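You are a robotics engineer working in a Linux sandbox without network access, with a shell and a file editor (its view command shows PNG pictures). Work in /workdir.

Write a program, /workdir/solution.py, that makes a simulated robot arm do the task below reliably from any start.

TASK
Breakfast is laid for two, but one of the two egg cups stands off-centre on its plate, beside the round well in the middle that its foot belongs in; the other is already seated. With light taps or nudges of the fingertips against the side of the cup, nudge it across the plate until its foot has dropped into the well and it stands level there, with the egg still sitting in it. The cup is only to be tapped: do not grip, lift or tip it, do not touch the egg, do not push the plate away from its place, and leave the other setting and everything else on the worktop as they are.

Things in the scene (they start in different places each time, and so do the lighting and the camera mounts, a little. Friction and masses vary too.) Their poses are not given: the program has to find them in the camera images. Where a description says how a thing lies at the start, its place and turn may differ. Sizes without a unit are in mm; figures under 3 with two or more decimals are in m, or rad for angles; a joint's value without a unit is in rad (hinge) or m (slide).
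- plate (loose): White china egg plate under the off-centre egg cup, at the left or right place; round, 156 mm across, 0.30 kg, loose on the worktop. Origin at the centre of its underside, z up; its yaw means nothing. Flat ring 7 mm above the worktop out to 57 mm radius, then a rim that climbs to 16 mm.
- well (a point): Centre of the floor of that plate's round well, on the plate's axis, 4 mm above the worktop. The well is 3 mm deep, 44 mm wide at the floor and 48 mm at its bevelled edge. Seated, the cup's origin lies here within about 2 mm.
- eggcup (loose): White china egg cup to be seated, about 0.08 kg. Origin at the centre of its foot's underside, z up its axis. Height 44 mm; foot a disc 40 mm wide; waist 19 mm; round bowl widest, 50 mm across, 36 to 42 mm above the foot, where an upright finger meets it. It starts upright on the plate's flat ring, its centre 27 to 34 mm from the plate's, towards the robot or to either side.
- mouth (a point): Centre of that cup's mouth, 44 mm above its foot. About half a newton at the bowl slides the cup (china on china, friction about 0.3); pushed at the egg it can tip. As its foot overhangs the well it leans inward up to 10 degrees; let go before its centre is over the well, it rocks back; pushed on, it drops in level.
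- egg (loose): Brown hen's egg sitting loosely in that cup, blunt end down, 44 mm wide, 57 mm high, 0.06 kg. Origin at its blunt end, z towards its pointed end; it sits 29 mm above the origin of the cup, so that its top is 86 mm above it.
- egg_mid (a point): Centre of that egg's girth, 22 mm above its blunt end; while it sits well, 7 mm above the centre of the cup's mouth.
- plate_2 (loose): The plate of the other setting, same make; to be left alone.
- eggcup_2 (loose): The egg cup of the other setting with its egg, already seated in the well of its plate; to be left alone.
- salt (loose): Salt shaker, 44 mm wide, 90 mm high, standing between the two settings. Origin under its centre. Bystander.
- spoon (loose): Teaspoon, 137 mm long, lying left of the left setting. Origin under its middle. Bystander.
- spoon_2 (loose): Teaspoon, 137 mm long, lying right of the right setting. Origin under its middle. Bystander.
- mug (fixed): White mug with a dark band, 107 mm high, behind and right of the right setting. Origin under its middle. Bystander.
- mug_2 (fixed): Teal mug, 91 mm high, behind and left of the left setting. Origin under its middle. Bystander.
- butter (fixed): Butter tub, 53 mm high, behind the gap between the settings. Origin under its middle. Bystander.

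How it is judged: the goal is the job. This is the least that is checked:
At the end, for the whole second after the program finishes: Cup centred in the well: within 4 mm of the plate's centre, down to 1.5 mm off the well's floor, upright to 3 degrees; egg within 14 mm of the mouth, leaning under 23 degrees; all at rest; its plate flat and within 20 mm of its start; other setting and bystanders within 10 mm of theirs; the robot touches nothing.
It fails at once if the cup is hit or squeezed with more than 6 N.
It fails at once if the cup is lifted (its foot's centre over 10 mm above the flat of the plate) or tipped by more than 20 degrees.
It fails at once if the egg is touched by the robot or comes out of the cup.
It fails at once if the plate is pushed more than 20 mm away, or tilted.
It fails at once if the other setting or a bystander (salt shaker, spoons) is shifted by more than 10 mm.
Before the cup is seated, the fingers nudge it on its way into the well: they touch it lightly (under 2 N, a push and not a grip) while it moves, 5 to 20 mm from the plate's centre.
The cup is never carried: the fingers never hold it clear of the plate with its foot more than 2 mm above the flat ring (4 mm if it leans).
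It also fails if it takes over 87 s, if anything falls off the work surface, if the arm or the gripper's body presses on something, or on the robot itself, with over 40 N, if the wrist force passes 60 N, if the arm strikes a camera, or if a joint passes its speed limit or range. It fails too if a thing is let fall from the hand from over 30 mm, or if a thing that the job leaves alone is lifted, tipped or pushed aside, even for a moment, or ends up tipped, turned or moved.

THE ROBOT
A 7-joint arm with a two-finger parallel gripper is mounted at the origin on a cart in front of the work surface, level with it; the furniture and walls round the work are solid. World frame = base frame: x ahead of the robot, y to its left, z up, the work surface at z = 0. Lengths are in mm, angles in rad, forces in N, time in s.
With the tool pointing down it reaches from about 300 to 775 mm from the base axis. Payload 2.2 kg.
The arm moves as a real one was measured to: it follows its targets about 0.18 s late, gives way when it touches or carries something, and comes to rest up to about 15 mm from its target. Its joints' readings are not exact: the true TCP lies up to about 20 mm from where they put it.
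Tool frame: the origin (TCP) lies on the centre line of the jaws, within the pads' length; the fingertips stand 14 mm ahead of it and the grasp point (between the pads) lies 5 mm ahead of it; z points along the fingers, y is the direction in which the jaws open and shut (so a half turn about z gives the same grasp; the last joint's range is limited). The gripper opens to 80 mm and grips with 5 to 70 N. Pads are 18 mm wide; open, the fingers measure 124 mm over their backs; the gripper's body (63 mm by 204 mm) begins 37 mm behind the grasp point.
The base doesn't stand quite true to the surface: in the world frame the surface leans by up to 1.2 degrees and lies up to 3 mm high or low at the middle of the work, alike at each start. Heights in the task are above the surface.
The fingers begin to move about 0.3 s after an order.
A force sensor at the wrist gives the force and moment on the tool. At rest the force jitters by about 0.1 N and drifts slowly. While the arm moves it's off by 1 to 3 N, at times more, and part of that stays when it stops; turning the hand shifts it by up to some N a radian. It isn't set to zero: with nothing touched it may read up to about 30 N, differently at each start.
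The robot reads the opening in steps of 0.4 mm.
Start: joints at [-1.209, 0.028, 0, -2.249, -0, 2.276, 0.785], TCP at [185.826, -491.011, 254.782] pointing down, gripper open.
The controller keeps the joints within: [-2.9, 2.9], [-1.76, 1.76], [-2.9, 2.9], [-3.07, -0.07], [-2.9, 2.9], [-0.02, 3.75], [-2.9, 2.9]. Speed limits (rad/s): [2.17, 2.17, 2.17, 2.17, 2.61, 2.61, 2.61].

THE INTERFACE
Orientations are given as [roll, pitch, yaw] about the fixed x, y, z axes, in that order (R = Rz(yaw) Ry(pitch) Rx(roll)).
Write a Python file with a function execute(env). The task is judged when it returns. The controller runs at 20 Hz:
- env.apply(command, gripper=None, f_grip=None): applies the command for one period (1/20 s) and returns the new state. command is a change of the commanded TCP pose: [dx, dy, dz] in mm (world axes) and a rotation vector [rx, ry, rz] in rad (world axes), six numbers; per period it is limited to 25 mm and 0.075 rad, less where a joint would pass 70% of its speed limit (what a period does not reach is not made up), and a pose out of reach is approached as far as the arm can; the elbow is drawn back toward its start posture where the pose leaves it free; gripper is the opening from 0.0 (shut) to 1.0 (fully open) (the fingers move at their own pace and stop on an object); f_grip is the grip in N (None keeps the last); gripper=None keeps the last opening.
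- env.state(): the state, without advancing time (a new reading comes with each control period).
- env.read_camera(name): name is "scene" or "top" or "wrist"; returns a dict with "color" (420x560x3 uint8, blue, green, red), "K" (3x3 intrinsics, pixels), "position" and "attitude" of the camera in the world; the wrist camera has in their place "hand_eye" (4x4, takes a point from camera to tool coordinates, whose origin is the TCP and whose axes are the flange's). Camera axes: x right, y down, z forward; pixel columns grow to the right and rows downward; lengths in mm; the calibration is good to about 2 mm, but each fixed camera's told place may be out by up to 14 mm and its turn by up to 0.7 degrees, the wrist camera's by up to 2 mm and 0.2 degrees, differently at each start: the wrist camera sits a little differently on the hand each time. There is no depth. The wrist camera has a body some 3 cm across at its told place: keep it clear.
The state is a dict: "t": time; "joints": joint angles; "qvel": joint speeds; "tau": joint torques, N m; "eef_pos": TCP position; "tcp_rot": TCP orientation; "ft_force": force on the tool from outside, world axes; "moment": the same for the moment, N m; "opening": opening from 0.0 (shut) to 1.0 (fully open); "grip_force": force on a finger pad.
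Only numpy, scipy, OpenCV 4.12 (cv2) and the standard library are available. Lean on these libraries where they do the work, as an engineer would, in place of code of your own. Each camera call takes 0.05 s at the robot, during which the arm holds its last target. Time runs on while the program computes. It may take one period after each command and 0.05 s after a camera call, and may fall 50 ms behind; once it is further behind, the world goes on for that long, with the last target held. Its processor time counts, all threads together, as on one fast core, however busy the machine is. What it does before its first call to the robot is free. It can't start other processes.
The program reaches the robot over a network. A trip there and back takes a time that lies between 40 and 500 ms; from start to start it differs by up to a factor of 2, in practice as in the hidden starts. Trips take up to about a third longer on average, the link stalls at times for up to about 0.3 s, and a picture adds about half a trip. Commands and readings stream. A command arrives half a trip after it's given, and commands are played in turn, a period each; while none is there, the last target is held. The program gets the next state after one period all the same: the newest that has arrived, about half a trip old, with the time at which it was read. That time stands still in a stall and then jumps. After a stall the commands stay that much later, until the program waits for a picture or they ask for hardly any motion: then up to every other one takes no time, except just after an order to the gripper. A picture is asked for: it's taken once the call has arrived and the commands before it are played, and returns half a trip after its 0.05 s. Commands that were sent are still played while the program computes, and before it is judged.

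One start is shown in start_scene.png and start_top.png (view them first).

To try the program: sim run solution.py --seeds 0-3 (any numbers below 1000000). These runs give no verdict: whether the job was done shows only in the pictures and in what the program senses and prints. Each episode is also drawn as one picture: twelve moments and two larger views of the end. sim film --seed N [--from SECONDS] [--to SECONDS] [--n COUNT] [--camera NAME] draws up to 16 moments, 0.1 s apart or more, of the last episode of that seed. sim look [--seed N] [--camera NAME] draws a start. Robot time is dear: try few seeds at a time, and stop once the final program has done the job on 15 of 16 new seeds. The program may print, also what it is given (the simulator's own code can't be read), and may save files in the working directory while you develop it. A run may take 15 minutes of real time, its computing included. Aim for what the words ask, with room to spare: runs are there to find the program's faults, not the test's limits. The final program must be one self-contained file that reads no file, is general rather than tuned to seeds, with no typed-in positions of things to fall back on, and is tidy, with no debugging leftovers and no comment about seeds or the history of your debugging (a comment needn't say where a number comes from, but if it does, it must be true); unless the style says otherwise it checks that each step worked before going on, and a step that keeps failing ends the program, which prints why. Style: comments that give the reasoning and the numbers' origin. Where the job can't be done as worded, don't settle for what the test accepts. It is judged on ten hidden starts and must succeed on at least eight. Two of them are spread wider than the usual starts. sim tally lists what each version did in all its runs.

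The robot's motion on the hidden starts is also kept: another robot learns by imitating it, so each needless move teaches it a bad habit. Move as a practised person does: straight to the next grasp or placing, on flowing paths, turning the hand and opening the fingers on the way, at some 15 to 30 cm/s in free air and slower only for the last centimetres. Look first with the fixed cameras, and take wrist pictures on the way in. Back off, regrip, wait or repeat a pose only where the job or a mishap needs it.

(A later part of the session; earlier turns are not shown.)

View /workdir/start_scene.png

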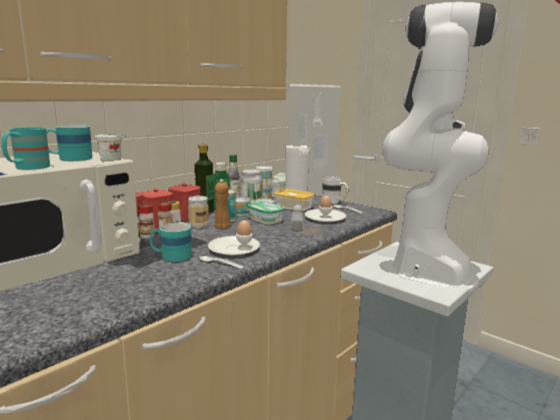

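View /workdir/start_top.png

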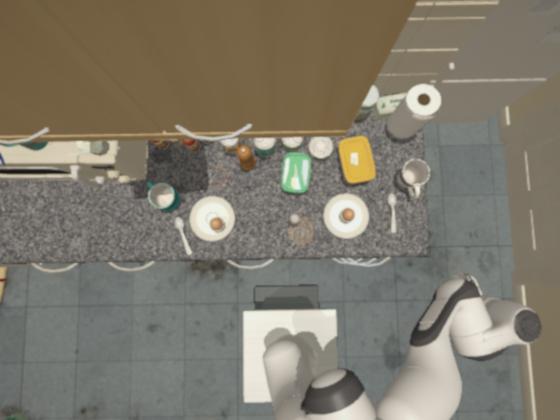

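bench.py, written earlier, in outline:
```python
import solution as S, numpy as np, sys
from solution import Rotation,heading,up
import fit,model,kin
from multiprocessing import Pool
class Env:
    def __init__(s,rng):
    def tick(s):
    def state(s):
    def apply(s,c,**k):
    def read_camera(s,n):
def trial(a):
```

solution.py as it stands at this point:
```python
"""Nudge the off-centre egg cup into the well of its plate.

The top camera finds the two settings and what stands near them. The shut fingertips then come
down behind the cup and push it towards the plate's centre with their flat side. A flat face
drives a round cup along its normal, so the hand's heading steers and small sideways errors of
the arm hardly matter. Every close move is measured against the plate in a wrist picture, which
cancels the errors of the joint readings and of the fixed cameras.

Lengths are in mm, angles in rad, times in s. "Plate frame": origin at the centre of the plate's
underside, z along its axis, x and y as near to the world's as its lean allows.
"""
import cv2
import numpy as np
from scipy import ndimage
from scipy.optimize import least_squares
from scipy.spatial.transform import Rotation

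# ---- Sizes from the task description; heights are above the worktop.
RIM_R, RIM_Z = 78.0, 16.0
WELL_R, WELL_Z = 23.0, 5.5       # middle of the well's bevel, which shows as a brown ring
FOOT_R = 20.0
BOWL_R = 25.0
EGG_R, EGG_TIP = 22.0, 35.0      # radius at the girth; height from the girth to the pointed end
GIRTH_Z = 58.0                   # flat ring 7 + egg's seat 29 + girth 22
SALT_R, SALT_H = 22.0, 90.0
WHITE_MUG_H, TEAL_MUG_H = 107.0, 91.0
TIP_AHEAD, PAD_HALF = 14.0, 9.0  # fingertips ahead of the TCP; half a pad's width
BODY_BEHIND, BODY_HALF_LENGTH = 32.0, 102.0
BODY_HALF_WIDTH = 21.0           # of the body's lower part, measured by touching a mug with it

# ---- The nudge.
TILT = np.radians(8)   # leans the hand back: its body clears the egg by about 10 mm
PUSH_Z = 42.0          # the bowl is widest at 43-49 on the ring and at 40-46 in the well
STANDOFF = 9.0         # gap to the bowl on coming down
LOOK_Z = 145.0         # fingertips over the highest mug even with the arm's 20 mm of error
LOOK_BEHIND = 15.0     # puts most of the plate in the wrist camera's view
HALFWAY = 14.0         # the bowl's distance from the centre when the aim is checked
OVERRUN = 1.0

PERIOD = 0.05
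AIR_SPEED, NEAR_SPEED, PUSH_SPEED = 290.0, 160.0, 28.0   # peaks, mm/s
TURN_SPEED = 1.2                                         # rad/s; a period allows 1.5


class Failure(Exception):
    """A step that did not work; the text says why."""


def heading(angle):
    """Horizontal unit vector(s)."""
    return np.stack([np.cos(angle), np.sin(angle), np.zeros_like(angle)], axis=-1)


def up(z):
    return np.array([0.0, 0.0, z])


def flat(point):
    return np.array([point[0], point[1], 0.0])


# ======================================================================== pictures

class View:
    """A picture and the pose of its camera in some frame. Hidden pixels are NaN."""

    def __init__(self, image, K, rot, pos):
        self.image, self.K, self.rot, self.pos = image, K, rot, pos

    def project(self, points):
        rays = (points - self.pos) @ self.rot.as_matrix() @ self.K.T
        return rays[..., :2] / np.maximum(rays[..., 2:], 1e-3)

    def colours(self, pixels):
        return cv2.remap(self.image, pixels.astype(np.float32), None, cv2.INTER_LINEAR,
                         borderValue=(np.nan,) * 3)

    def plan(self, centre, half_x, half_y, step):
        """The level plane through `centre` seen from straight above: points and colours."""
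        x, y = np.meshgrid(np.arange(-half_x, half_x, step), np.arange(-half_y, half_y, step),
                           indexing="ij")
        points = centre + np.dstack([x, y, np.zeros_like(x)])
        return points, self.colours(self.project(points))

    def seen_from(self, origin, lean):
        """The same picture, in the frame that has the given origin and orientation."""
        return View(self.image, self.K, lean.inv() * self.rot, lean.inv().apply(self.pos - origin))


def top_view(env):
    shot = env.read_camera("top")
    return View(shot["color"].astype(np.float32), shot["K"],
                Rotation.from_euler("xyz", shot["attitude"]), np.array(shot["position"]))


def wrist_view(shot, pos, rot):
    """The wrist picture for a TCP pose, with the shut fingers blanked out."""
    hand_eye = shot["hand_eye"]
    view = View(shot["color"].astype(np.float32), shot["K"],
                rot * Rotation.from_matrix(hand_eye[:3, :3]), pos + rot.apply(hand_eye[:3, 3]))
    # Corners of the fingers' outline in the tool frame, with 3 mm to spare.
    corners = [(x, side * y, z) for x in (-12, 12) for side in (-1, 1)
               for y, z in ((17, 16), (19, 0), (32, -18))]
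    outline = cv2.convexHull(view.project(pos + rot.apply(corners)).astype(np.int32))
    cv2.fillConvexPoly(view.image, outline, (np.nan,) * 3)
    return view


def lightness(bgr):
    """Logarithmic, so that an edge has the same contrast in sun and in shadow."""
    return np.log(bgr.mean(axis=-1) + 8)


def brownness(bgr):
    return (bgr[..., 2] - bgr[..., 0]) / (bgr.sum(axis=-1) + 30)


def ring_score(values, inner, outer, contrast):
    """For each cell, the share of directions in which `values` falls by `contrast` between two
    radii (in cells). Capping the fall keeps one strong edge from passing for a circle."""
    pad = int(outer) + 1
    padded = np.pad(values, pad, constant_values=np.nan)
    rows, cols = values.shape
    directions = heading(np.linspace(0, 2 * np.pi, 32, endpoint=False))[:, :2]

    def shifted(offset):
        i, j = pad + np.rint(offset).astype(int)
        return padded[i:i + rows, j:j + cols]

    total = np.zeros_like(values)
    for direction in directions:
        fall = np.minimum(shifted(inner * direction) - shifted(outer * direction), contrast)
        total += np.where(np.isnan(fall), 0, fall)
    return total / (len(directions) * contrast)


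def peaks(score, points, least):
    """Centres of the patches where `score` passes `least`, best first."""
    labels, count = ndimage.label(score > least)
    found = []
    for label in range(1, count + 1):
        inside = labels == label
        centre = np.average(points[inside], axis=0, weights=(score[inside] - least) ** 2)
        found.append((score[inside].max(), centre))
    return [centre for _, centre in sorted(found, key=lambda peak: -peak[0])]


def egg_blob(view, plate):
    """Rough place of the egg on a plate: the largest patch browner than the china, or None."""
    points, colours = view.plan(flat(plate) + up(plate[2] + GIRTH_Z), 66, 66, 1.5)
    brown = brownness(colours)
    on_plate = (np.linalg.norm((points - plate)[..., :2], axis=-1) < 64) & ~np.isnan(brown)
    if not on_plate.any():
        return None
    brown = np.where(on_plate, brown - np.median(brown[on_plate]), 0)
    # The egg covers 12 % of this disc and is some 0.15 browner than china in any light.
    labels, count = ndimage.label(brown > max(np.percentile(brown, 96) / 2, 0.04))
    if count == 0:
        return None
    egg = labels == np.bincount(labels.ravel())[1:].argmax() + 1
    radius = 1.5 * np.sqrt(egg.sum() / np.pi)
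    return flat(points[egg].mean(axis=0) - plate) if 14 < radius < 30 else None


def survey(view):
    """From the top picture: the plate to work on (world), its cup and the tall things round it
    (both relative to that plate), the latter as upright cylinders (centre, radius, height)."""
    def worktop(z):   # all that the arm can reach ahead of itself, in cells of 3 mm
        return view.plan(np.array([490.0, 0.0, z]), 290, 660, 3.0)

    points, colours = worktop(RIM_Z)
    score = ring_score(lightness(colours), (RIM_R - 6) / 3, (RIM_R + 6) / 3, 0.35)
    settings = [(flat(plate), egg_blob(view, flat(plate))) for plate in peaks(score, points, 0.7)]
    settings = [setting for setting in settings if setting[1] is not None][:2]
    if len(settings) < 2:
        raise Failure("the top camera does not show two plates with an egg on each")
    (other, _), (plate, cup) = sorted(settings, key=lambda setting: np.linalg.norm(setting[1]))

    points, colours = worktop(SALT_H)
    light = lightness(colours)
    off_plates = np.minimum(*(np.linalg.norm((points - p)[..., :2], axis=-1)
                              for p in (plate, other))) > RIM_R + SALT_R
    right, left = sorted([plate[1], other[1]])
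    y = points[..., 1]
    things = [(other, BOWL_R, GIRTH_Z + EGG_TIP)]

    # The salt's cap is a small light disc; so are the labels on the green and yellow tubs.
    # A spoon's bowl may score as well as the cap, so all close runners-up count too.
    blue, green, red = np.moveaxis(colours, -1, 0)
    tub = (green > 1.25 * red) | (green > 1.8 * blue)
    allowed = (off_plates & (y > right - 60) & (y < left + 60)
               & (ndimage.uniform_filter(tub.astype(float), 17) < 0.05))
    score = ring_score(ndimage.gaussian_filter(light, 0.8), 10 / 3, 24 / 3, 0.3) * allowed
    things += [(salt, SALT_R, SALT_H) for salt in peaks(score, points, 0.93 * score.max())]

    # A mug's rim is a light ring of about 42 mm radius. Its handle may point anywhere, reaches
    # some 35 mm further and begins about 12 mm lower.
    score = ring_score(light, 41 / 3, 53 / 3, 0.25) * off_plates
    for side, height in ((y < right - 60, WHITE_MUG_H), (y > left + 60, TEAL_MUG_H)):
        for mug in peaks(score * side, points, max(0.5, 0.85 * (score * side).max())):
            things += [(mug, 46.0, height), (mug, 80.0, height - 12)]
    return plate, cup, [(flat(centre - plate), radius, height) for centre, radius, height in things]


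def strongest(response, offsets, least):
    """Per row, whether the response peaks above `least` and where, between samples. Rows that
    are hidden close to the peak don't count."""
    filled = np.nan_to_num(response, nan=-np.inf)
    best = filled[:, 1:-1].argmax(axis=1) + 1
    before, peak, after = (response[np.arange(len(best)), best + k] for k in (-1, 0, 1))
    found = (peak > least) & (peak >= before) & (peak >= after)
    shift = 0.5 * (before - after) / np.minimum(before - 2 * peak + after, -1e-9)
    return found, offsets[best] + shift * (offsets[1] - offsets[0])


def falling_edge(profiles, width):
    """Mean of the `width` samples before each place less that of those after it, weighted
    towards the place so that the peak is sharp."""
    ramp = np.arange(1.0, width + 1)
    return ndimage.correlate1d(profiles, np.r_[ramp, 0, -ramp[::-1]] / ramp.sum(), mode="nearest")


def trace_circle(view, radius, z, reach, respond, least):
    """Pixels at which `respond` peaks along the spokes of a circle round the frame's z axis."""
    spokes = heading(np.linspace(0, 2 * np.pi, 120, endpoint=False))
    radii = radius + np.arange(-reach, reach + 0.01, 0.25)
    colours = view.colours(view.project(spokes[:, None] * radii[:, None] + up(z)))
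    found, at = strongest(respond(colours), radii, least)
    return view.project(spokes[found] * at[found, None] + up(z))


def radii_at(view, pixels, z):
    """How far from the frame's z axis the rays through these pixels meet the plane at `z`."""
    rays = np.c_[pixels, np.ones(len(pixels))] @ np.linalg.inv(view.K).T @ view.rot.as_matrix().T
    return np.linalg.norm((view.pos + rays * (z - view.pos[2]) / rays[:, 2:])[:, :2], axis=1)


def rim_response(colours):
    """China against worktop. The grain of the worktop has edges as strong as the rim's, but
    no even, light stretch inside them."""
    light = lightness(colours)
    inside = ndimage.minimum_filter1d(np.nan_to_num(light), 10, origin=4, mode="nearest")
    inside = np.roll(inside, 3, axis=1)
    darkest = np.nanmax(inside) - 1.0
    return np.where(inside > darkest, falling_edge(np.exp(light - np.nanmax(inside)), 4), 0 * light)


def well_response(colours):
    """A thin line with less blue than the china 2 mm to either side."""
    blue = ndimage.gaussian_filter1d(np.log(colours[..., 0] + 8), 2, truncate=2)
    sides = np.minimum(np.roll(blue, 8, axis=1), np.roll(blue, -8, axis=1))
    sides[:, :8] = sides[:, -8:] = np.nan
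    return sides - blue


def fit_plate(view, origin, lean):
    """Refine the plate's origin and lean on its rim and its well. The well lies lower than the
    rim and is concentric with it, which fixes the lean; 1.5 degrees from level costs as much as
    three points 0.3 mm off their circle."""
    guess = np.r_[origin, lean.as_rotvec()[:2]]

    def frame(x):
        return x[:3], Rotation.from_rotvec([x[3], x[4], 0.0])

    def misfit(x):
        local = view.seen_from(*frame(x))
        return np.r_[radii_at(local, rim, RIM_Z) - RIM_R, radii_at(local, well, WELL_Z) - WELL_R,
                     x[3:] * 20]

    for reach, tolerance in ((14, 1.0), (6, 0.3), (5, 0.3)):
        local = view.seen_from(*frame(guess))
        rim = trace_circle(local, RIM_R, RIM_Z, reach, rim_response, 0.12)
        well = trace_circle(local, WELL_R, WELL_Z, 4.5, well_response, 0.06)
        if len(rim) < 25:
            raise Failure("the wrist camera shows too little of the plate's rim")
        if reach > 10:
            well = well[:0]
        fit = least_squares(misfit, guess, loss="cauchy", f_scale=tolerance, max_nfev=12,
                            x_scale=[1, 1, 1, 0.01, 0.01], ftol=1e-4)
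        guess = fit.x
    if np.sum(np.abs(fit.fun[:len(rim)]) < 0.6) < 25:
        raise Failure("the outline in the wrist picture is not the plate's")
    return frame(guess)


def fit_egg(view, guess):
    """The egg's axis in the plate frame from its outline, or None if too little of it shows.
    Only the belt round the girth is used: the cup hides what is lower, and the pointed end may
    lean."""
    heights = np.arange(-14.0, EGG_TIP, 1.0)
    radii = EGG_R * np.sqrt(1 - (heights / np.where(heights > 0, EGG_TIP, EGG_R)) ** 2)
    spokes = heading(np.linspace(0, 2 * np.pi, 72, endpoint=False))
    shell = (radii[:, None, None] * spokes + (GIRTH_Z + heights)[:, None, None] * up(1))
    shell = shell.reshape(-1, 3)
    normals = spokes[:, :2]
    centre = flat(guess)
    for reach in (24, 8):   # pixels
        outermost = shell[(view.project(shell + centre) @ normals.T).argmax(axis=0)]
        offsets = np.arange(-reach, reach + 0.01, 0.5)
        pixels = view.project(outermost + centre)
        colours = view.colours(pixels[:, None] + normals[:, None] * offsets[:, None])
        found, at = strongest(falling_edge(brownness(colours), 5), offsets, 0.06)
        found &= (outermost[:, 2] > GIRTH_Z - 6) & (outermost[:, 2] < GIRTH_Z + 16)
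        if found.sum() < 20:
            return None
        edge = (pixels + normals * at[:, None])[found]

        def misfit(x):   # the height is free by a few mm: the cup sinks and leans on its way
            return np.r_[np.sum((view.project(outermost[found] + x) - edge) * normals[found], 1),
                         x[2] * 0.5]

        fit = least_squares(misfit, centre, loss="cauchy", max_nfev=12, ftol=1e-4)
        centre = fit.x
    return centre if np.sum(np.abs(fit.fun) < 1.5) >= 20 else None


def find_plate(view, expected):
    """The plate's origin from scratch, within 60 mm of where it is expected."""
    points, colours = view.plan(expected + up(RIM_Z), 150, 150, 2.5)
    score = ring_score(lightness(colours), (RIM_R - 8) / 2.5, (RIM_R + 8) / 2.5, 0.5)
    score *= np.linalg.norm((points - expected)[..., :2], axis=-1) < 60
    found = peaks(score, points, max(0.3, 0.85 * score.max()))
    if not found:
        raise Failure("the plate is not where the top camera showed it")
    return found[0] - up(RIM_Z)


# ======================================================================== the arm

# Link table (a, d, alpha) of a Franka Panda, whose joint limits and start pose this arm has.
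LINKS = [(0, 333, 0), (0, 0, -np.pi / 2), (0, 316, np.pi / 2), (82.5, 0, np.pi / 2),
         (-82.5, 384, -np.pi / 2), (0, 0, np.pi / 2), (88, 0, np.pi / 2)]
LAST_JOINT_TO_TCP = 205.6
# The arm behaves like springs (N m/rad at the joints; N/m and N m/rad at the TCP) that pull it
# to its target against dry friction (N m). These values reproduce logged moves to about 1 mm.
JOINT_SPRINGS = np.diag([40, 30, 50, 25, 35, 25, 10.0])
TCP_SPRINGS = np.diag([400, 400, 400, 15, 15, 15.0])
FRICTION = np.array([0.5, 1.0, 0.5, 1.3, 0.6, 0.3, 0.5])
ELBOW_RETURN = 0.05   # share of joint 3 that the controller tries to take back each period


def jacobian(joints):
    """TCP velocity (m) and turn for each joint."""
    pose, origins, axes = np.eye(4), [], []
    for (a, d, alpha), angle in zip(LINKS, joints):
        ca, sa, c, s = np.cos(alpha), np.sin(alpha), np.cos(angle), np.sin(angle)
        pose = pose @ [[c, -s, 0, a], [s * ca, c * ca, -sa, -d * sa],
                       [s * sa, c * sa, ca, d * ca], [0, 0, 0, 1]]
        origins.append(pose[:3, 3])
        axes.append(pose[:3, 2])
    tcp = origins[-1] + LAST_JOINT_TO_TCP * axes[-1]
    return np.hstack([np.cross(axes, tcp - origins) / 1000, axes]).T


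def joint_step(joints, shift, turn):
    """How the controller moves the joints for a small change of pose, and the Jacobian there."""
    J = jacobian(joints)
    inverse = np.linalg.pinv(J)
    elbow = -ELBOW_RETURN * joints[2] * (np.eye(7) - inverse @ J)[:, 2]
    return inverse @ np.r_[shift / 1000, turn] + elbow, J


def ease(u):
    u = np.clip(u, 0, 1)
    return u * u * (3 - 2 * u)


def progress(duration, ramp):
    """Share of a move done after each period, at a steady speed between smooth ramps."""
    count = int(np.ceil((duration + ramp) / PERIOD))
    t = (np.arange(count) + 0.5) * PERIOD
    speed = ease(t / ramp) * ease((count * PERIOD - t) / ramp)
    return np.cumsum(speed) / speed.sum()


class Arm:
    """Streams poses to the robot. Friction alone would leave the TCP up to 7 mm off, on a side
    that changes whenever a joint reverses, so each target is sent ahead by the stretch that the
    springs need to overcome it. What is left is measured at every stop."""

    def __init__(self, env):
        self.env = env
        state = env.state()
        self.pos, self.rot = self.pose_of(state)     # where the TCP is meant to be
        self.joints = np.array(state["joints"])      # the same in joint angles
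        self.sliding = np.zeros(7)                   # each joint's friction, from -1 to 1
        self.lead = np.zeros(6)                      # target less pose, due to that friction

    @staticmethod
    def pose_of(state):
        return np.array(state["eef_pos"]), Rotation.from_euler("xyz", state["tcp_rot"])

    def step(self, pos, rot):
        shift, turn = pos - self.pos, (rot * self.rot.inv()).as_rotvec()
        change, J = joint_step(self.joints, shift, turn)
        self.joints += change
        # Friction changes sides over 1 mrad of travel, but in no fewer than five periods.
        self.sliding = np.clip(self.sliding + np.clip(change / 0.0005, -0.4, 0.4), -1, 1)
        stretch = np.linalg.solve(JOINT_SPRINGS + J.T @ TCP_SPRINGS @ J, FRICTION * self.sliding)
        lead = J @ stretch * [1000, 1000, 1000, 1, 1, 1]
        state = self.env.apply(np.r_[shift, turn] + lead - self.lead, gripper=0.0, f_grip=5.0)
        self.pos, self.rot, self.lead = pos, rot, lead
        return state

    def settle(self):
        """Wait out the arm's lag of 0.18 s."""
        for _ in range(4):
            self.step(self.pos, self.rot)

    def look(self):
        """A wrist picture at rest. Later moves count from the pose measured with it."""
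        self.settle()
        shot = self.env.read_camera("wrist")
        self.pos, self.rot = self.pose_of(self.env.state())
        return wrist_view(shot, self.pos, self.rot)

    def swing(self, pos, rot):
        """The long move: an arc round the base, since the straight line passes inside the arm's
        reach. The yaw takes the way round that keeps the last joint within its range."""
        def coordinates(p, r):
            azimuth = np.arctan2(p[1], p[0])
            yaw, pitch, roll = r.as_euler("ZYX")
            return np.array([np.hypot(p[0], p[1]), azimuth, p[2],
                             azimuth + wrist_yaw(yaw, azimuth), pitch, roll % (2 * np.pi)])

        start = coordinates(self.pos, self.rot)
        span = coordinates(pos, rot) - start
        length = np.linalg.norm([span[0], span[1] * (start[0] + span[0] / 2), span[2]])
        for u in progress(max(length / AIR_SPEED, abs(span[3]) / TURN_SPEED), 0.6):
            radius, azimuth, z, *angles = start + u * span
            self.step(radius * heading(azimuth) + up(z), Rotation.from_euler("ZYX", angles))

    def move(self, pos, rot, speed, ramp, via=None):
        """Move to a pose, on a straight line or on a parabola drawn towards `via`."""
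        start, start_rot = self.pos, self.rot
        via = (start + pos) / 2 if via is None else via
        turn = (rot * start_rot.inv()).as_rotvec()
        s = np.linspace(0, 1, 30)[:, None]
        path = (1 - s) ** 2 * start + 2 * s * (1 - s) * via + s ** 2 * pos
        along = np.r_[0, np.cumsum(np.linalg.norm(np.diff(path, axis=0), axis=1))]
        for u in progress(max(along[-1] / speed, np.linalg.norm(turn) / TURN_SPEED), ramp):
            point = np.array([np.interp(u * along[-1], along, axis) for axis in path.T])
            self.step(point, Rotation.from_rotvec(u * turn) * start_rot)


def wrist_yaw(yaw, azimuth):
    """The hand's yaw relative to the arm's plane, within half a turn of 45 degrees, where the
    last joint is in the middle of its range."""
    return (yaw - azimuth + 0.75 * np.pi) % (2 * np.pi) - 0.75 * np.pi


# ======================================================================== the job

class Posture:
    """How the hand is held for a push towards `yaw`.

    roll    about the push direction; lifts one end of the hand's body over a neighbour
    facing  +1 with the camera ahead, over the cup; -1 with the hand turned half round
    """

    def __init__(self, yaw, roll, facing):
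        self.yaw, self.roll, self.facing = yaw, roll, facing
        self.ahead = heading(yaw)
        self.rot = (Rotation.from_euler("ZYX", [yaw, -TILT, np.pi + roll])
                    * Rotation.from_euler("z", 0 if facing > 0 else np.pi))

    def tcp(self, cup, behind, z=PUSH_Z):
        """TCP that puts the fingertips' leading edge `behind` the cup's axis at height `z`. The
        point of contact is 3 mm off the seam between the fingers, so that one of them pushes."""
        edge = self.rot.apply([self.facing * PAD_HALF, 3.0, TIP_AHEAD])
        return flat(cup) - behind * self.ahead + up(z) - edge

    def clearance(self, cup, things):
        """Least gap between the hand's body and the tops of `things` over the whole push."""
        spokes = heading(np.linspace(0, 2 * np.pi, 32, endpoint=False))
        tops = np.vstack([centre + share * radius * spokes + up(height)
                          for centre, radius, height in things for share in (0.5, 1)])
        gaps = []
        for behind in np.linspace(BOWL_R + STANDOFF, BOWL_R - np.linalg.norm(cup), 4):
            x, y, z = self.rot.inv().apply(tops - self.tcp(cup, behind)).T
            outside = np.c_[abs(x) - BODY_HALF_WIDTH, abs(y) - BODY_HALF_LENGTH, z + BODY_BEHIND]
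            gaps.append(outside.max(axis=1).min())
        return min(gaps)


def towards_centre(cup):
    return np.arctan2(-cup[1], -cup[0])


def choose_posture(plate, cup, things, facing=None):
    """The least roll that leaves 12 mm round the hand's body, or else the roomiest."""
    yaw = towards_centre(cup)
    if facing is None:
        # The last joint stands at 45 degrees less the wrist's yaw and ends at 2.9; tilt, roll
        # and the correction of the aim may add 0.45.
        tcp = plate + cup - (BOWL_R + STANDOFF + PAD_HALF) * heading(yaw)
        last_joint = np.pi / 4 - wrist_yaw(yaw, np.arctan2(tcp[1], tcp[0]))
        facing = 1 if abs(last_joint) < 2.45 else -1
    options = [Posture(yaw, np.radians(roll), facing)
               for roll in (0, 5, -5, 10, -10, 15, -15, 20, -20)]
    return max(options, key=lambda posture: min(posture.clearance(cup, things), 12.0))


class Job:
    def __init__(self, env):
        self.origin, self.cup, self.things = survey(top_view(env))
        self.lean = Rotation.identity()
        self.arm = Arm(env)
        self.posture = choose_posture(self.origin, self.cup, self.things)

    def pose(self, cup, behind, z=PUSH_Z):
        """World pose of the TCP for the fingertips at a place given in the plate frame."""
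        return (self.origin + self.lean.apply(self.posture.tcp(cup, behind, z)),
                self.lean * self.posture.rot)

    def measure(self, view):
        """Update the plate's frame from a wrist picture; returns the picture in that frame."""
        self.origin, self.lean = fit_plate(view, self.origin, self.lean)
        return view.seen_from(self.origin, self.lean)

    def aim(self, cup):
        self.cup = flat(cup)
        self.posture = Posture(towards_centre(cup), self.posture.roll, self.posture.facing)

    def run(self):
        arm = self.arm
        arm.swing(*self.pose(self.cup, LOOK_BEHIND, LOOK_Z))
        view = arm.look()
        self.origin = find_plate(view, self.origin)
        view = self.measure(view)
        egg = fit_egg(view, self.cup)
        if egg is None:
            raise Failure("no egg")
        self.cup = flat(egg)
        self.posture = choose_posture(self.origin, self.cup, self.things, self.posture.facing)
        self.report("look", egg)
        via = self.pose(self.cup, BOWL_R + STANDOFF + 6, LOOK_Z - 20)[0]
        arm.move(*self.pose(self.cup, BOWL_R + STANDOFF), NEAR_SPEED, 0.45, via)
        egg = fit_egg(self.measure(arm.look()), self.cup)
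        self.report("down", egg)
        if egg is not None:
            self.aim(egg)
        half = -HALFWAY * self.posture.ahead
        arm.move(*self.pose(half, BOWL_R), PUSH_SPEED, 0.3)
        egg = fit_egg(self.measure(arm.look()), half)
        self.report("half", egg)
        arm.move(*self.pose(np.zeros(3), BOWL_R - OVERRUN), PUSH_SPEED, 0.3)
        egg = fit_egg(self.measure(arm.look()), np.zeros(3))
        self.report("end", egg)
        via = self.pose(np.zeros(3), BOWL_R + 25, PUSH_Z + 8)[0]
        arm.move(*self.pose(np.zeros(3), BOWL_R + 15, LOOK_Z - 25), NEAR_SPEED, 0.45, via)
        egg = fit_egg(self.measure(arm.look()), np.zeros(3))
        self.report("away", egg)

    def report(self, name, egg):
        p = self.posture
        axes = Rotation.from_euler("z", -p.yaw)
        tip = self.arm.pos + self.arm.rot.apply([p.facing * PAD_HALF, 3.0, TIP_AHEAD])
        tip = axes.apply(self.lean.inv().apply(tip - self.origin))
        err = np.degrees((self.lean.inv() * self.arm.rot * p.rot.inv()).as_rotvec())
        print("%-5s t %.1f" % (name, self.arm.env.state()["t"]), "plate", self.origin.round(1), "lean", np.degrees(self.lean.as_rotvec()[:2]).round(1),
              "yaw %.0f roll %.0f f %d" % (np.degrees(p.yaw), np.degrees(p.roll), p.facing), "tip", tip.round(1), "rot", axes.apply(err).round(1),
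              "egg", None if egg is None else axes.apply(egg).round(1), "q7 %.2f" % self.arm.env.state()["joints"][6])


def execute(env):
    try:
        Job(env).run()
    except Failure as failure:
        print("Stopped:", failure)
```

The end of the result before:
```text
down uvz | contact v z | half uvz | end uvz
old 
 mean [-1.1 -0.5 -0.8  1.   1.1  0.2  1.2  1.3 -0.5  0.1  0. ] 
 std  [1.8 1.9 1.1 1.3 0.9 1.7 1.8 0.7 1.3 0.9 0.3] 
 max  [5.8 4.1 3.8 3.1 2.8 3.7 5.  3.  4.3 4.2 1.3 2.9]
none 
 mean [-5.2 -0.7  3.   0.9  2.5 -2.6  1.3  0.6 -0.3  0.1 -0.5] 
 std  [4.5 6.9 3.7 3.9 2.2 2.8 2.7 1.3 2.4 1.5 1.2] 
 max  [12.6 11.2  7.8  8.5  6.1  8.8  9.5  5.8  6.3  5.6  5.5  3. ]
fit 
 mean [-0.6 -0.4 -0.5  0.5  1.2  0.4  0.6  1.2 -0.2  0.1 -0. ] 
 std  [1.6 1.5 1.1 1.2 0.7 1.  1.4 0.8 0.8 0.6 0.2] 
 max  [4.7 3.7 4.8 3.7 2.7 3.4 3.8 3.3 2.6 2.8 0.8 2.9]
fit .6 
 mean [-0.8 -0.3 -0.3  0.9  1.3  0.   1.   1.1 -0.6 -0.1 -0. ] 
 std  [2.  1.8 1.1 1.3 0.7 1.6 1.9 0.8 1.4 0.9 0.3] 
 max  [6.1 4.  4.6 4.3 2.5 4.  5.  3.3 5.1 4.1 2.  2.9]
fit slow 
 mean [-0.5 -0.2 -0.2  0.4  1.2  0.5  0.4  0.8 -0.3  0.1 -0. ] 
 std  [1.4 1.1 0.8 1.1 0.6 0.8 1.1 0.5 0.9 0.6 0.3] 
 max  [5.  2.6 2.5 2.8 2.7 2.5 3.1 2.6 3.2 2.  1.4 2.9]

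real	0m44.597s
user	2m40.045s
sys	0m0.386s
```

```bash
cd /workdir; cat > b2.py <<'E'
from bench import *
def look(self):
    self.settle();self.env.read_camera('wrist');pos,rot=self.pose_of(self.env.state())
    self.n=getattr(self,'n',0)+1
    if self.n<=S.EST:
        J=S.jacobian(self.joints);K=S.JOINT_SPRINGS+J.T@S.TCP_SPRINGS@J
        e=np.r_[(self.pos-pos)/1000,(self.rot*rot.inv()).as_rotvec()]
        self.sliding=np.clip(self.sliding+K@np.linalg.pinv(J)@e/S.FRICTION,-1,1)
        self.lead=J@np.linalg.solve(K,S.FRICTION*self.sliding)*[1000,1000,1000,1,1,1]
    self.pos,self.rot=pos,rot
def step(self,pos,rot):
    shift, turn = pos - self.pos, (rot * self.rot.inv()).as_rotvec()
    change, J = S.joint_step(self.joints, shift, turn)
    self.joints += change
    self.sliding = np.clip(self.sliding + np.clip(change / S.EPS, -S.RATE, S.RATE), -1, 1)
    stretch = np.linalg.solve(S.JOINT_SPRINGS + J.T @ S.TCP_SPRINGS @ J, S.FRICTION * self.sliding)
    lead = J @ stretch * [1000, 1000, 1000, 1, 1, 1]
    state = self.env.apply(np.r_[shift, turn] + lead - self.lead, gripper=0.0, f_grip=5.0)
    self.pos, self.rot, self.lead = pos, rot, lead
S.Arm.look=look;S.Arm.step=step
np.set_printoptions(suppress=True,linewidth=200)
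B=dict(JOINT_SPRINGS=np.diag(np.exp(x[:7])),TCP_SPRINGS=np.diag(np.exp(x[[7,7,7,8,8,8]])),FRICTION=np.abs(x[9:16]),RAMP=.6,EST=0,EPS=.0005,RATE=.4)
for d in [{},dict(EST=2),dict(EST=9),dict(EPS=.002),dict(EPS=.002,EST=9),dict(EPS=.005,EST=9),dict(EPS=.001,EST=2,RATE=.6),dict(EST=2,EPS=.001,RUN=10,VZ=60)]: R=go(d,**{**B,**d})
print(R[np.argsort(-R[:,11])[:6],11:])
E
time OMP_NUM_THREADS=1 python3 b2.py
```

```text
{} 
 mean [-0.6 -0.3 -0.3  0.5  1.2  0.5  0.5  1.  -0.4  0.2 -0. ] 
 std  [1.6 1.3 0.8 1.1 0.7 0.8 1.2 0.6 0.9 0.7 0.2] 
 max  [5.4 3.  2.7 2.7 2.7 2.8 2.8 2.7 3.2 2.8 1.1 2.9]
{'EST': 2} 
 mean [-0.7 -0.5 -2.7 -0.4 -3.1  0.1 -0.2 -1.6  0.   0.1 -0.1] 
 std  [1.5 1.6 1.2 1.8 1.8 0.9 1.  1.1 1.1 0.7 0.6] 
 max  [4.  3.7 4.8 5.5 6.  3.5 3.3 3.7 3.  1.7 3.5 3. ]
{'EST': 9} 
 mean [-0.7 -0.5 -2.7 -0.4 -3.1  0.1 -0.2 -1.6  0.  -0.2 -1.5] 
 std  [1.5 1.6 1.2 1.8 1.8 0.9 1.  1.1 1.1 0.8 1.1] 
 max  [4.  3.7 4.8 5.5 6.  3.5 3.3 3.7 3.3 2.1 3.8 3. ]
{'EPS': 0.002} 
 mean [-0.4  0.1 -0.3  0.4  1.1  0.3  0.2  0.9 -0.3  0.1  0.1] 
 std  [1.3 0.8 0.7 1.1 0.7 0.7 0.9 0.5 1.  0.5 0.4] 
 max  [5.  1.8 2.1 2.5 2.4 2.5 2.9 2.1 5.1 1.7 2.1 2.9]
{'EPS': 0.002, 'EST': 9} 
 mean [-0.4 -0.2 -3.3 -0.2 -3.8  0.3 -0.2 -2.2  0.2 -0.3 -1.8] 
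 std  [1.4 1.2 0.9 1.3 1.4 1.1 1.2 1.  0.7 0.8 1.3] 
 max  [3.6 2.4 5.  3.7 6.1 3.4 2.8 3.8 1.8 2.1 4.  3. ]
{'EPS': 0.005, 'EST': 9} 
 mean [-0.4  0.1 -3.1  0.3 -3.3  0.1 -0.1 -2.2  0.3 -0.2 -1.7] 
 std  [1.3 1.1 1.  1.1 1.7 1.2 1.1 1.  0.7 0.8 1.1] 
 max  [3.6 2.3 4.9 3.  5.8 3.9 3.6 4.  1.7 1.6 3.9 3. ]
{'EPS': 0.001, 'EST': 2, 'RATE': 0.6} 
 mean [-0.5 -0.4 -3.1 -0.3 -3.6  0.3 -0.2 -1.9 -0.   0.2 -0.2] 
 std  [1.5 1.4 1.  1.6 1.6 1.  1.1 1.  1.1 0.7 0.6] 
 max  [4.  3.1 4.9 4.2 6.  2.6 3.1 3.7 3.  2.5 3.5 3. ]
{'EST': 2, 'EPS': 0.001, 'RUN': 10, 'VZ': 60} 
 mean [-0.4 -0.6 -3.  -0.4 -3.6  0.4 -0.3 -2.  -0.1  0.2 -0.1] 
 std  [1.5 1.9 1.  2.  1.4 0.9 1.1 1.  1.  0.7 0.7] 
 max  [3.  5.9 5.  5.3 5.9 2.4 3.3 3.6 3.1 2.9 3.5 3. ]
[[   2.959   -1.122  135.971]
 [   2.875   -0.822  198.654]
 [   2.803   -0.962  247.38 ]
 [   2.711   -0.62   171.656]
 [   2.7     -1.54  -152.035]
 [   2.648   -0.835  254.094]]

real	1m5.648s
user	4m2.415s
sys	0m0.439s
```

```bash
cd /workdir; cp solution.py old1.py; python3 - <<'E'
s=open('solution.py').read()
def between(a,b,new):
    global s
    i=s.index(a);j=s.index(b,i) if b else len(s);s=s[:i]+new+s[j:]
between('# ---- The nudge.','class Failure','''# ---- The nudge. Pushed at its bowl, the cup tips over the edge of the well, by 18 degrees if
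# nothing stops it. But the finger widens 15.6 mm above its tip, and the cup's rim comes up
# against that shoulder, so the height of the tip sets how far it can lean (measured: 7 degrees
# at 37 mm, 13 at 41). Below 35.5 mm the shoulder would be under the rim from the start.
PUSH_Z = 38.0
TILT = np.radians(10)   # leans the hand back, so that its body clears the egg by about 8 mm
# Measured distances of the tips' leading edge, at PUSH_Z, behind the centre of the cup's foot:
TOUCH = 23.0            # cup upright
TOUCH_LEANING = 17.0    # rim against the shoulder
OFF_SEAM = 3.0          # the cup meets one finger, this far from the other: a push, not a pinch
STANDOFF = 10.0         # gap to the cup on coming down; the arm arrives within about 5 mm
HALFWAY = 13.0          # the foot's distance from the centre when the aim is checked
OVERRUN = 1.5           # the foot has 2 mm of play in the well and falls back about 1 mm
LOOK_Z = 145.0          # tips over the highest mug, even with the arm's 20 mm of error
LOOK_BEHIND = 15.0      # puts most of the plate in the wrist camera's view
ATTEMPTS = 4

PERIOD = 0.05
AIR_SPEED, NEAR_SPEED, PUSH_SPEED = 290.0, 170.0, 28.0   # peaks, mm/s
TURN_SPEED = 1.2                                         # rad/s; a period allows 1.5


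''')
between('def wrist_view','def lightness','''def camera_on_hand(shot):
    """The wrist picture in the tool frame, by the told hand-eye transform."""
    hand_eye = shot["hand_eye"]
    return View(shot["color"].astype(np.float32), shot["K"],
                Rotation.from_matrix(hand_eye[:3, :3]), hand_eye[:3, 3])


def without_fingers(view):
    """A picture in the tool frame with the shut fingers, and 3 mm round them, blanked out."""
    corners = np.array([(x, side * y, z) for x in (-12, 12) for side in (-1, 1)
                        for y, z in ((17, 16), (19, 0), (32, -18))])
    image = view.image.copy()
    cv2.fillConvexPoly(image, cv2.convexHull(view.project(corners).astype(np.int32)), (np.nan,) * 3)
    return image


''')
between('def fit_plate','def find_plate','''def fit_plate(view, origin, lean, trust):
    """Refine the plate's origin and lean on its rim and its well. The well lies lower than the
    rim and is concentric with it, which fixes the lean; while the cup hides the well, the lean
    leans on its earlier value, weighted by `trust`."""
    guess = np.r_[origin, lean.as_rotvec()[:2]]
    earlier = guess[3:]

    def frame(x):
        return x[:3], Rotation.from_rotvec([x[3], x[4], 0.0])

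    def misfit(x):
        local = view.seen_from(*frame(x))
        return np.r_[radii_at(local, rim, RIM_Z) - RIM_R, radii_at(local, well, WELL_Z) - WELL_R,
                     np.tile(20 * (x[3:] - earlier), trust)]

    for reach, tolerance in ((14, 1.0), (6, 0.3), (5, 0.3)):
        local = view.seen_from(*frame(guess))
        rim = trace_circle(local, RIM_R, RIM_Z, reach, rim_response, 0.12)
        well = trace_circle(local, WELL_R, WELL_Z, 4.5, well_response, 0.06)
        if len(rim) < 25:
            raise Failure("the wrist camera shows too little of the plate's rim")
        if reach > 10:
            well = well[:0]
        fit = least_squares(misfit, guess, loss="cauchy", f_scale=tolerance, max_nfev=12,
                            x_scale=[1, 1, 1, 0.01, 0.01], ftol=1e-4)
        guess = fit.x
    if np.sum(np.abs(fit.fun[:len(rim)]) < 0.6) < 25:
        raise Failure("the outline in the wrist picture is not the plate's")
    return frame(guess)


def fit_egg(view, centre, slant):
    """Fit the egg's outline in the plate frame, from a guess. Returns the centre of its girth
    and its slant (the level part of its axis), or None if too little of it shows. The egg hides
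    the white cup, but it rides on the cup's axis and leans with it."""
    latitude = np.linspace(-0.7, np.pi / 2, 36)[:, None, None]
    spokes = heading(np.linspace(0, 2 * np.pi, 72, endpoint=False))
    shell = (EGG_R * np.cos(latitude) * spokes
             + np.where(latitude > 0, EGG_TIP, EGG_R) * np.sin(latitude) * up(1)).reshape(-1, 3)
    normals = spokes[:, :2]

    def pixels_of(points, x):
        return view.project(Rotation.from_rotvec([-x[4], x[3], 0]).apply(points) + x[:3])

    def misfit(x):   # the girth's height and the slant are held loosely to what is expected
        return np.r_[np.sum((pixels_of(outermost[found], x) - edge) * normals[found], axis=1),
                     0.3 * (x[2] - centre[2]), 3 * (x[3:] - slant[:2])]

    guess = np.r_[centre, slant[:2]]
    for reach, tolerance in ((28, 3.0), (14, 1.0), (6, 0.5)):   # pixels
        outermost = shell[(pixels_of(shell, guess) @ normals.T).argmax(axis=0)]
        offsets = np.arange(-reach, reach + 0.01, 0.5)
        pixels = pixels_of(outermost, guess)
        colours = view.colours(pixels[:, None] + normals[:, None] * offsets[:, None])
        found, at = strongest(falling_edge(brownness(colours), 5), offsets, 0.06)
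        found &= outermost[:, 2] > -6   # the cup's rim is 7 mm below the girth
        if found.sum() < 36:
            return None
        edge = (pixels + normals * at[:, None])[found]
        fit = least_squares(misfit, guess, loss="cauchy", f_scale=tolerance, max_nfev=12,
                            x_scale=[1, 1, 1, 0.02, 0.02], ftol=1e-4)
        guess = fit.x
    if np.sum(np.abs(fit.fun[:-3]) < 1.0) < 36:
        return None
    return guess[:3], flat(guess[3:])


def camera_offset(view):
    """How far the wrist camera sits from its told place (up to 2 mm), across its line of sight,
    from where the black pads show in a picture in the tool frame. Seen on the plane of the
    fingers' side, averaged over 40 starts, they span 18.8 mm by 14.3 mm round PAD_MIDDLE."""
    pad_middle = np.array([PAD_HALF, 0.0, 4.6])
    step = 0.1
    offsets = np.arange(-150, 151) * step
    z, y = np.meshgrid(offsets, offsets, indexing="ij")
    light = lightness(view.colours(view.project(pad_middle + np.dstack([0 * y, y, z]))))

    def dark_band(profile, half_width):
        """The shift, within 4 mm, at which a dark band has the best edges on both sides."""
        edges = falling_edge(profile, 8)
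        shifts, half = np.arange(-40, 41), round(half_width / step)
        score = np.tanh(4 * edges[150 + shifts - half]) - np.tanh(4 * edges[150 + shifts + half])
        return step * np.average(shifts, weights=np.maximum(score - 0.8 * score.max(), 1e-9))

    seen = np.array([0.0, dark_band(light[abs(offsets) < 3].mean(axis=0), 9.4),
                     dark_band(light[:, abs(offsets) < 6].mean(axis=1), 7.15)])
    sight = (pad_middle - view.pos) / np.linalg.norm(pad_middle - view.pos)
    return sight * (seen @ sight) - seen


''')
between('# The arm behaves like springs','ELBOW_RETURN','''# The arm behaves like springs (N m/rad at the joints; N/m and N m/rad at the TCP) that pull it
# to its target against dry friction (N m). The values are fitted to logged moves.
JOINT_SPRINGS = np.diag([77, 39, 84, 25, 21, 29, 8.0])
TCP_SPRINGS = np.diag([285, 285, 285, 7, 7, 7.0])
FRICTION = np.array([1.6, 1.2, 1.6, 1.15, 0.4, 0.45, 0.33])
LAST_JOINT_LIMIT = 2.9
''')
between('def joint_step','def wrist_yaw','''def difference(start, end):
    """Shift and turn from one pose (position, rotation) to another."""
    return np.r_[end[0] - start[0], (end[1] * start[1].inv()).as_rotvec()]


def joint_step(joints, change):
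    """How the controller moves the joints for a small change of pose, and the Jacobian there."""
    J = jacobian(joints)
    inverse = np.linalg.pinv(J)
    elbow = -ELBOW_RETURN * joints[2] * (np.eye(7) - inverse @ J)[:, 2]
    return inverse @ (change / METRES) + elbow, J


def progress(duration, ramp):
    """Share of a move done after each period, at a steady speed between smooth ramps."""
    count = int(np.ceil((duration + ramp) / PERIOD))
    t = (np.arange(count) + 0.5) * PERIOD
    rise = np.clip(t / ramp, 0, 1)
    rise = rise * rise * (3 - 2 * rise)
    speed = rise * rise[::-1]
    return np.cumsum(speed) / speed.sum()


def arc(start, end):
    """Poses, one a period, on an arc round the base: the straight line to the far plate passes
    inside the arm's reach. The yaw takes the way round that suits the last joint."""
    def coordinates(pos, rot):
        azimuth = np.arctan2(pos[1], pos[0])
        yaw, pitch, roll = rot.as_euler("ZYX")
        # The last joint is in mid-range with the hand turned 45 degrees from the arm's plane.
        middle = azimuth + np.pi / 4
        yaw = middle + (yaw - middle + np.pi) % (2 * np.pi) - np.pi
        return np.array([np.hypot(pos[0], pos[1]), azimuth, pos[2], yaw, pitch, roll % (2 * np.pi)])

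    first = coordinates(*start)
    span = coordinates(*end) - first
    length = np.linalg.norm([span[0], span[1] * (first[0] + span[0] / 2), span[2]])
    duration = max(length / AIR_SPEED, np.linalg.norm(span[3:]) / TURN_SPEED)
    way = first + progress(duration, 0.6)[:, None] * span
    return list(zip(way[:, :1] * heading(way[:, 1]) + way[:, 2:3] * up(1),
                    Rotation.from_euler("ZYX", way[:, 3:])))


def curve(poses, speed, ramp):
    """Poses, one a period, from the first to the last, on a Bezier curve drawn towards those
    between."""
    points = np.array([pos for pos, _ in poses])
    path = BPoly(points[:, None], [0, 1])(np.linspace(0, 1, 40))
    along = np.r_[0, np.cumsum(np.linalg.norm(np.diff(path, axis=0), axis=1))]
    turn = difference(poses[0], poses[-1])[3:]
    done = progress(max(along[-1] / speed, np.linalg.norm(turn) / TURN_SPEED), ramp)
    return list(zip(np.transpose([np.interp(done * along[-1], along, axis) for axis in path.T]),
                    Rotation.from_rotvec(done[:, None] * turn) * poses[0][1]))


class Arm:
    """Streams poses to the robot, fingers shut. Friction alone would leave the TCP some 7 mm off,
    on a side that changes whenever a joint reverses, so each target is sent ahead by the stretch
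    that the springs need to overcome it. What is left is measured at every stop."""

    def __init__(self, env):
        self.env = env
        self.pose = self.measured()                     # where the TCP is meant to be
        self.joints = np.array(env.state()["joints"])   # the same in joint angles
        self.sliding = np.zeros(7)                      # each joint's friction, from -1 to 1
        self.lead = np.zeros(6)                         # target less pose, due to that friction

    def measured(self):
        state = self.env.state()
        return np.array(state["eef_pos"]), Rotation.from_euler("xyz", state["tcp_rot"])

    def follow(self, poses):
        for pose in poses:
            change = difference(self.pose, pose)
            step, J = joint_step(self.joints, change)
            self.joints += step
            # Friction changes sides over 4 mrad of travel, and in no fewer than five periods.
            self.sliding = np.clip(self.sliding + np.clip(step / 0.002, -0.4, 0.4), -1, 1)
            springs = JOINT_SPRINGS + J.T @ TCP_SPRINGS @ J
            lead = J @ np.linalg.solve(springs, FRICTION * self.sliding) * METRES
            self.env.apply(change + lead - self.lead, gripper=0.0, f_grip=5.0)
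            self.pose, self.lead = pose, lead

    def move(self, poses, speed, ramp):
        self.follow(curve([self.pose] + poses, speed, ramp))

    def settle(self):
        """Wait out the arm's lag of 0.18 s."""
        self.follow([self.pose] * 4)

    def look(self):
        """A wrist picture at rest. Later moves count from the pose measured with it."""
        self.settle()
        shot = self.env.read_camera("wrist")
        self.pose = self.measured()
        return shot

    def last_joint_peak(self, poses):
        """How far the last joint would turn on the way through `poses`."""
        joints, peak = self.joints.copy(), 0.0
        for before, after in zip([self.pose] + poses, poses):
            joints += joint_step(joints, difference(before, after))[0]
            peak = max(peak, abs(joints[6]))
        return peak


''')
s=s.replace("takes back","takes back").replace("tries to take back each period\n","tries to take back each period\nMETRES = np.array([1000, 1000, 1000, 1, 1, 1])   # from m and rad to mm and rad\n")
s=s.replace("from scipy.optimize","from scipy.interpolate import BPoly\nfrom scipy.optimize")
s=s.replace("FOOT_R = 20.0\n","").replace("GIRTH_Z = 58.0                   # flat ring 7 + egg's seat 29 + girth 22","GIRTH_ABOVE_FOOT = 51.0          # egg's seat 29 + girth 22\nGIRTH_Z = 7.0 + GIRTH_ABOVE_FOOT   # with the cup on the plate's flat ring")
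between('def wrist_yaw',None,'''# ======================================================================== the job

class Posture:
    """How the hand is held for a push towards `yaw`, in the plate frame.

    roll    about the push direction; lifts one end of the hand's body over a neighbour
    facing  +1 with the camera ahead, over the cup; -1 with the hand turned half round
    """

    def __init__(self, yaw, roll, facing):
        self.yaw, self.roll, self.facing = yaw, roll, facing
        self.ahead = heading(yaw)
        self.rot = (Rotation.from_euler("ZYX", [yaw, -TILT, np.pi + roll])
                    * Rotation.from_euler("z", 0 if facing > 0 else np.pi))

    def tcp(self, cup, behind, z):
        """TCP that puts the fingertips' leading edge `behind` the cup's axis at height `z`."""
        # Rolled, the finger must meet the rim with the point of its shoulder, not of its tip.
        sideways = OFF_SEAM - self.facing * 15.6 * np.tan(self.roll)
        edge = self.rot.apply([self.facing * PAD_HALF, OFF_SEAM, TIP_AHEAD - SHOULDER])
        return flat(cup) - (behind + SHOULDER * np.sin(TILT)) * self.ahead + up(z + SHOULDER * np.cos(TILT)) - edge

    def clearance(self, cup, things):
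        """Least gap between the hand's body and the tops of `things` over the whole push."""
        spokes = heading(np.linspace(0, 2 * np.pi, 32, endpoint=False))
        tops = np.vstack([centre + share * radius * spokes + up(height)
                          for centre, radius, height in things for share in (0.5, 1)])
        gaps = []
        for behind in np.linspace(TOUCH + STANDOFF, TOUCH_LEANING - np.linalg.norm(cup), 4):
            x, y, z = self.rot.inv().apply(tops - self.tcp(cup, behind, PUSH_Z)).T
            outside = np.c_[abs(x) - BODY_HALF_WIDTH, abs(y) - BODY_HALF_LENGTH, z + BODY_BEHIND]
            gaps.append(outside.max(axis=1).min())
        return min(gaps)


SHOULDER = 15.6
def towards_centre(cup):
    return np.arctan2(-cup[1], -cup[0])


def choose_posture(cup, things, facing):
    """The least roll that leaves 8 mm round the hand's body, or else the roomiest."""
    options = [Posture(towards_centre(cup), np.radians(roll), facing)
               for roll in (0, 5, -5, 10, -10, 15, -15, 20, -20)]
    return max(options, key=lambda posture: min(posture.clearance(cup, things), 8.0))


class Job:
    def __init__(self, env):
        self.origin, self.foot, self.things = survey(top_view(env))
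        self.lean = Rotation.identity()
        self.slant = np.zeros(3)
        self.camera_offset = None
        self.posture = None
        self.arm = Arm(env)

    def pose(self, cup, behind, z=PUSH_Z):
        """World pose of the TCP for the fingertips at a place given in the plate frame."""
        return (self.origin + self.lean.apply(self.posture.tcp(cup, behind, z)),
                self.lean * self.posture.rot)

    def look(self, foot, slant):
        """Take a wrist picture, update the plate's frame and fit the egg."""
        on_hand = camera_on_hand(self.arm.look())
        first = self.camera_offset is None
        if first:
            self.camera_offset = camera_offset(on_hand)
            print("cam", self.camera_offset.round(1))
        pos, rot = self.arm.pose
        camera = on_hand.K, rot * on_hand.rot, pos + rot.apply(on_hand.pos + self.camera_offset)
        view = View(without_fingers(on_hand), *camera)
        if first:
            self.origin = find_plate(view, self.origin)
        self.origin, self.lean = fit_plate(view, self.origin, self.lean, 1 if first else 20)
        view = View(on_hand.image, *camera).seen_from(self.origin, self.lean)
        return fit_egg(view, foot + GIRTH_ABOVE_FOOT * slant + up(GIRTH_Z), slant)

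    def run(self):
        arm = self.arm
        for facing in (1, -1):
            self.posture = choose_posture(self.foot, self.things, facing)
            way = arc(arm.pose, self.pose(self.foot, LOOK_BEHIND, LOOK_Z))
            down = curve([way[-1], self.pose(self.foot, TOUCH + STANDOFF)], NEAR_SPEED, 0.6)
            if arm.last_joint_peak(way + down) < LAST_JOINT_LIMIT - 0.28:
                break
        arm.follow(way)
        zero = np.zeros(3)
        egg = self.look(self.foot, zero)
        if egg is None:
            raise Failure("no egg")
        self.foot = flat(egg[0])
        self.posture = choose_posture(self.foot, self.things, self.posture.facing)
        self.report("look", egg)
        arm.move([self.pose(self.foot, TOUCH + STANDOFF + 4, LOOK_Z - 20), self.pose(self.foot, TOUCH + STANDOFF)], NEAR_SPEED, 0.6)
        egg = self.look(self.foot, zero)
        self.report("down", egg)
        if egg is not None:
            self.foot = flat(egg[0])
            self.posture = Posture(towards_centre(self.foot), self.posture.roll, self.posture.facing)
        ahead = self.posture.ahead
        arm.move([self.pose(self.foot, TOUCH + 4)] * 2 + [self.pose(-HALFWAY * ahead, TOUCH_LEANING)], PUSH_SPEED, 0.3)
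        egg = self.look(-HALFWAY * ahead, 0.16 * ahead)
        self.report("half", egg)
        arm.move([self.pose(OVERRUN * ahead, TOUCH_LEANING)], PUSH_SPEED, 0.3)
        egg = self.look(zero, 0.14 * ahead)
        self.report("end", egg)
        arm.move([self.pose(zero, TOUCH + STANDOFF)], 50, 0.3)
        egg = self.look(zero, zero)
        self.report("free", egg)
        arm.move([self.pose(zero, TOUCH + STANDOFF + 10, 90), self.pose(zero, LOOK_BEHIND, LOOK_Z)], NEAR_SPEED, 0.5)
        self.report("away", self.look(zero, zero))

    def report(self, name, egg):
        p = self.posture
        axes = Rotation.from_euler("z", -p.yaw)
        pos, rot = self.arm.pose
        edge = np.array([p.facing * PAD_HALF, OFF_SEAM, TIP_AHEAD - SHOULDER])
        tip = axes.apply(self.lean.inv().apply(pos + rot.apply(edge) - self.origin)) + SHOULDER * np.array([np.sin(TILT), 0, -np.cos(TILT)])
        err = np.degrees((self.lean.inv() * rot * p.rot.inv()).as_rotvec())
        s = self.arm.env.state()
        if name == "look": print("plate", self.origin.round(), "yaw %.0f roll %.0f f %d clear %.0f" % (np.degrees(p.yaw), np.degrees(p.roll), p.facing, p.clearance(self.foot, self.things)))
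        print("%-5s t %.1f" % (name, s["t"]), "lean", np.degrees(self.lean.as_rotvec()[:2]).round(1), "tip", tip.round(1), "rot", axes.apply(err).round(1),
              "q7 %.2f grip %.2f" % (s["joints"][6], s["grip_force"]), *(() if egg is None else ("egg", axes.apply(egg[0]).round(1), "slant", np.degrees(axes.apply(egg[1])[:2]).round(1), "foot", axes.apply(egg[0] - 51 * egg[1])[:2].round(1))))


def execute(env):
    try:
        Job(env).run()
    except Failure as failure:
        print("Stopped:", failure)
''')
open('solution.py','w').write(s)
E
cat > replay.py <<'E'
import sys,pickle,time,numpy as np
import solution as S
from solution import *
np.set_printoptions(suppress=True,linewidth=200)
class E:
    def __init__(s,pics): s.pics=pics;s.k=-1
    def read_camera(s,n): s.k+=1;return s.pics[s.k][0]
    def state(s): return s.pics[max(s.k,0)][2]
    def apply(s,*a,**k): return s.state()
for n in sys.argv[1:]:
    log,pics=pickle.load(open(f'd/{n}.pkl','rb'));J=Job(E(pics));J.posture=choose_posture(J.foot,J.things,1);foot,sl=J.foot,np.zeros(3)
    for k in range(len(pics)-1):
        t=time.process_time();e=J.look(foot,sl);t=time.process_time()-t;J.report('%.0fms'%(t*1e3),e)
        if e is not None: foot,sl=flat(e[0]-51*e[1]),e[1];foot=foot+(k>1)*4*J.posture.ahead
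E
OMP_NUM_THREADS=1 python3 replay.py eL327477 a129
```

```text
cam [1.1 0.7 1.1]
48ms  t 3.0 lean [-1.7 -0.4] tip [-74.3   3.5 136.2] rot [ 2.2  0.2 -0. ] q7 0.15 grip 0.00 egg [-30.8   0.2  57. ] slant [0.4 2.4] foot [-31.1  -1.9]
33ms  t 4.8 lean [-1.7 -0.5] tip [-69.6  -0.6  34. ] rot [ 0.5 -1.  -0.2] q7 0.15 grip 0.00 egg [-31.    0.1  58.3] slant [-0.9  0.4] foot [-30.2  -0.3]
29ms  t 6.2 lean [-1.8 -0.5] tip [-56.3   0.4  39.6] rot [-0.3 -1.3  0.2] q7 0.19 grip 0.00 egg [-30.7  -0.1  58.4] slant [-0.6  0.3] foot [-30.1  -0.4]
33ms  t 7.4 lean [-1.8 -0.6] tip [-55.    0.1  37. ] rot [-0.  -1.1 -0.3] q7 0.21 grip 0.00 egg [-30.6  -0.2  58.3] slant [-0.6  0.4] foot [-30.1  -0.6]
31ms  t 8.6 lean [-1.8 -0.6] tip [-51.3   0.3  36.6] rot [ 0.1 -1.  -0.3] q7 0.22 grip 0.42 egg [-28.5  -0.1  58.6] slant [1.2 0.4] foot [-29.6  -0.5]
28ms  t 9.8 lean [-1.7 -0.7] tip [-46.3   0.5  37. ] rot [ 0.1 -1.1 -0.3] q7 0.23 grip 0.48 egg [-23.3  -0.   58.6] slant [2.3 0.5] foot [-25.4  -0.4]
27ms  t 11.0 lean [-1.7 -0.8] tip [-42.2   0.7  37.1] rot [-0.  -1.1 -0.1] q7 0.24 grip 0.63 egg [-19.1   0.2  58.5] slant [2.8 0.5] foot [-21.6  -0.3]
32ms  t 12.3 lean [-1.7 -0.8] tip [-33.    1.6  37.7] rot [ 0.1 -1.1 -0.5] q7 0.26 grip 0.79 egg [-8.8 -0.3 57.8] slant [7.  0.7] foot [-15.   -0.9]
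32ms  t 13.6 lean [-1.7 -0.8] tip [-27.2   0.5  36.3] rot [-0. -1.  0.] q7 0.26 grip 0.74 egg [-3.4 -0.5 57. ] slant [5.1 1.9] foot [-8.  -2.2]
31ms  t 14.8 lean [-1.8 -0.9] tip [-22.8   0.1  35.3] rot [ 0.3 -0.8 -0.5] q7 0.28 grip 0.40 egg [ 0.5 -0.6 56.4] slant [3.2 1.6] foot [-2.4 -2.1]
32ms  t 15.9 lean [-1.9 -1. ] tip [-20.4  -0.6  35.9] rot [-0.  -1.2 -0.3] q7 0.28 grip 0.27 egg [ 2.8 -0.9 56.5] slant [4.  1.1] foot [-0.7 -1.8]
23ms  t 17.5 lean [-1.8  0. ] tip [-33.4   1.4  35.6] rot [-0.1 -2.3 -0.5] q7 0.28 grip 0.00
cam [0.3 2.1 0.7]
Traceback (most recent call last):
  File "/workdir/replay.py", line 13, in <module>
    t=time.process_time();e=J.look(foot,sl);t=time.process_time()-t;J.report('%.0fms'%(t*1e3),e)
                            ~~~~~~^^^^^^^^^
  File "/workdir/solution.py", line 576, in look
    self.origin = find_plate(view, self.origin)
                  ~~~~~~~~~~^^^^^^^^^^^^^^^^^^^
  File "/workdir/solution.py", line 365, in find_plate
    raise Failure("the plate is not where the top camera showed it")
solution.Failure: the plate is not where the top camera showed it
```

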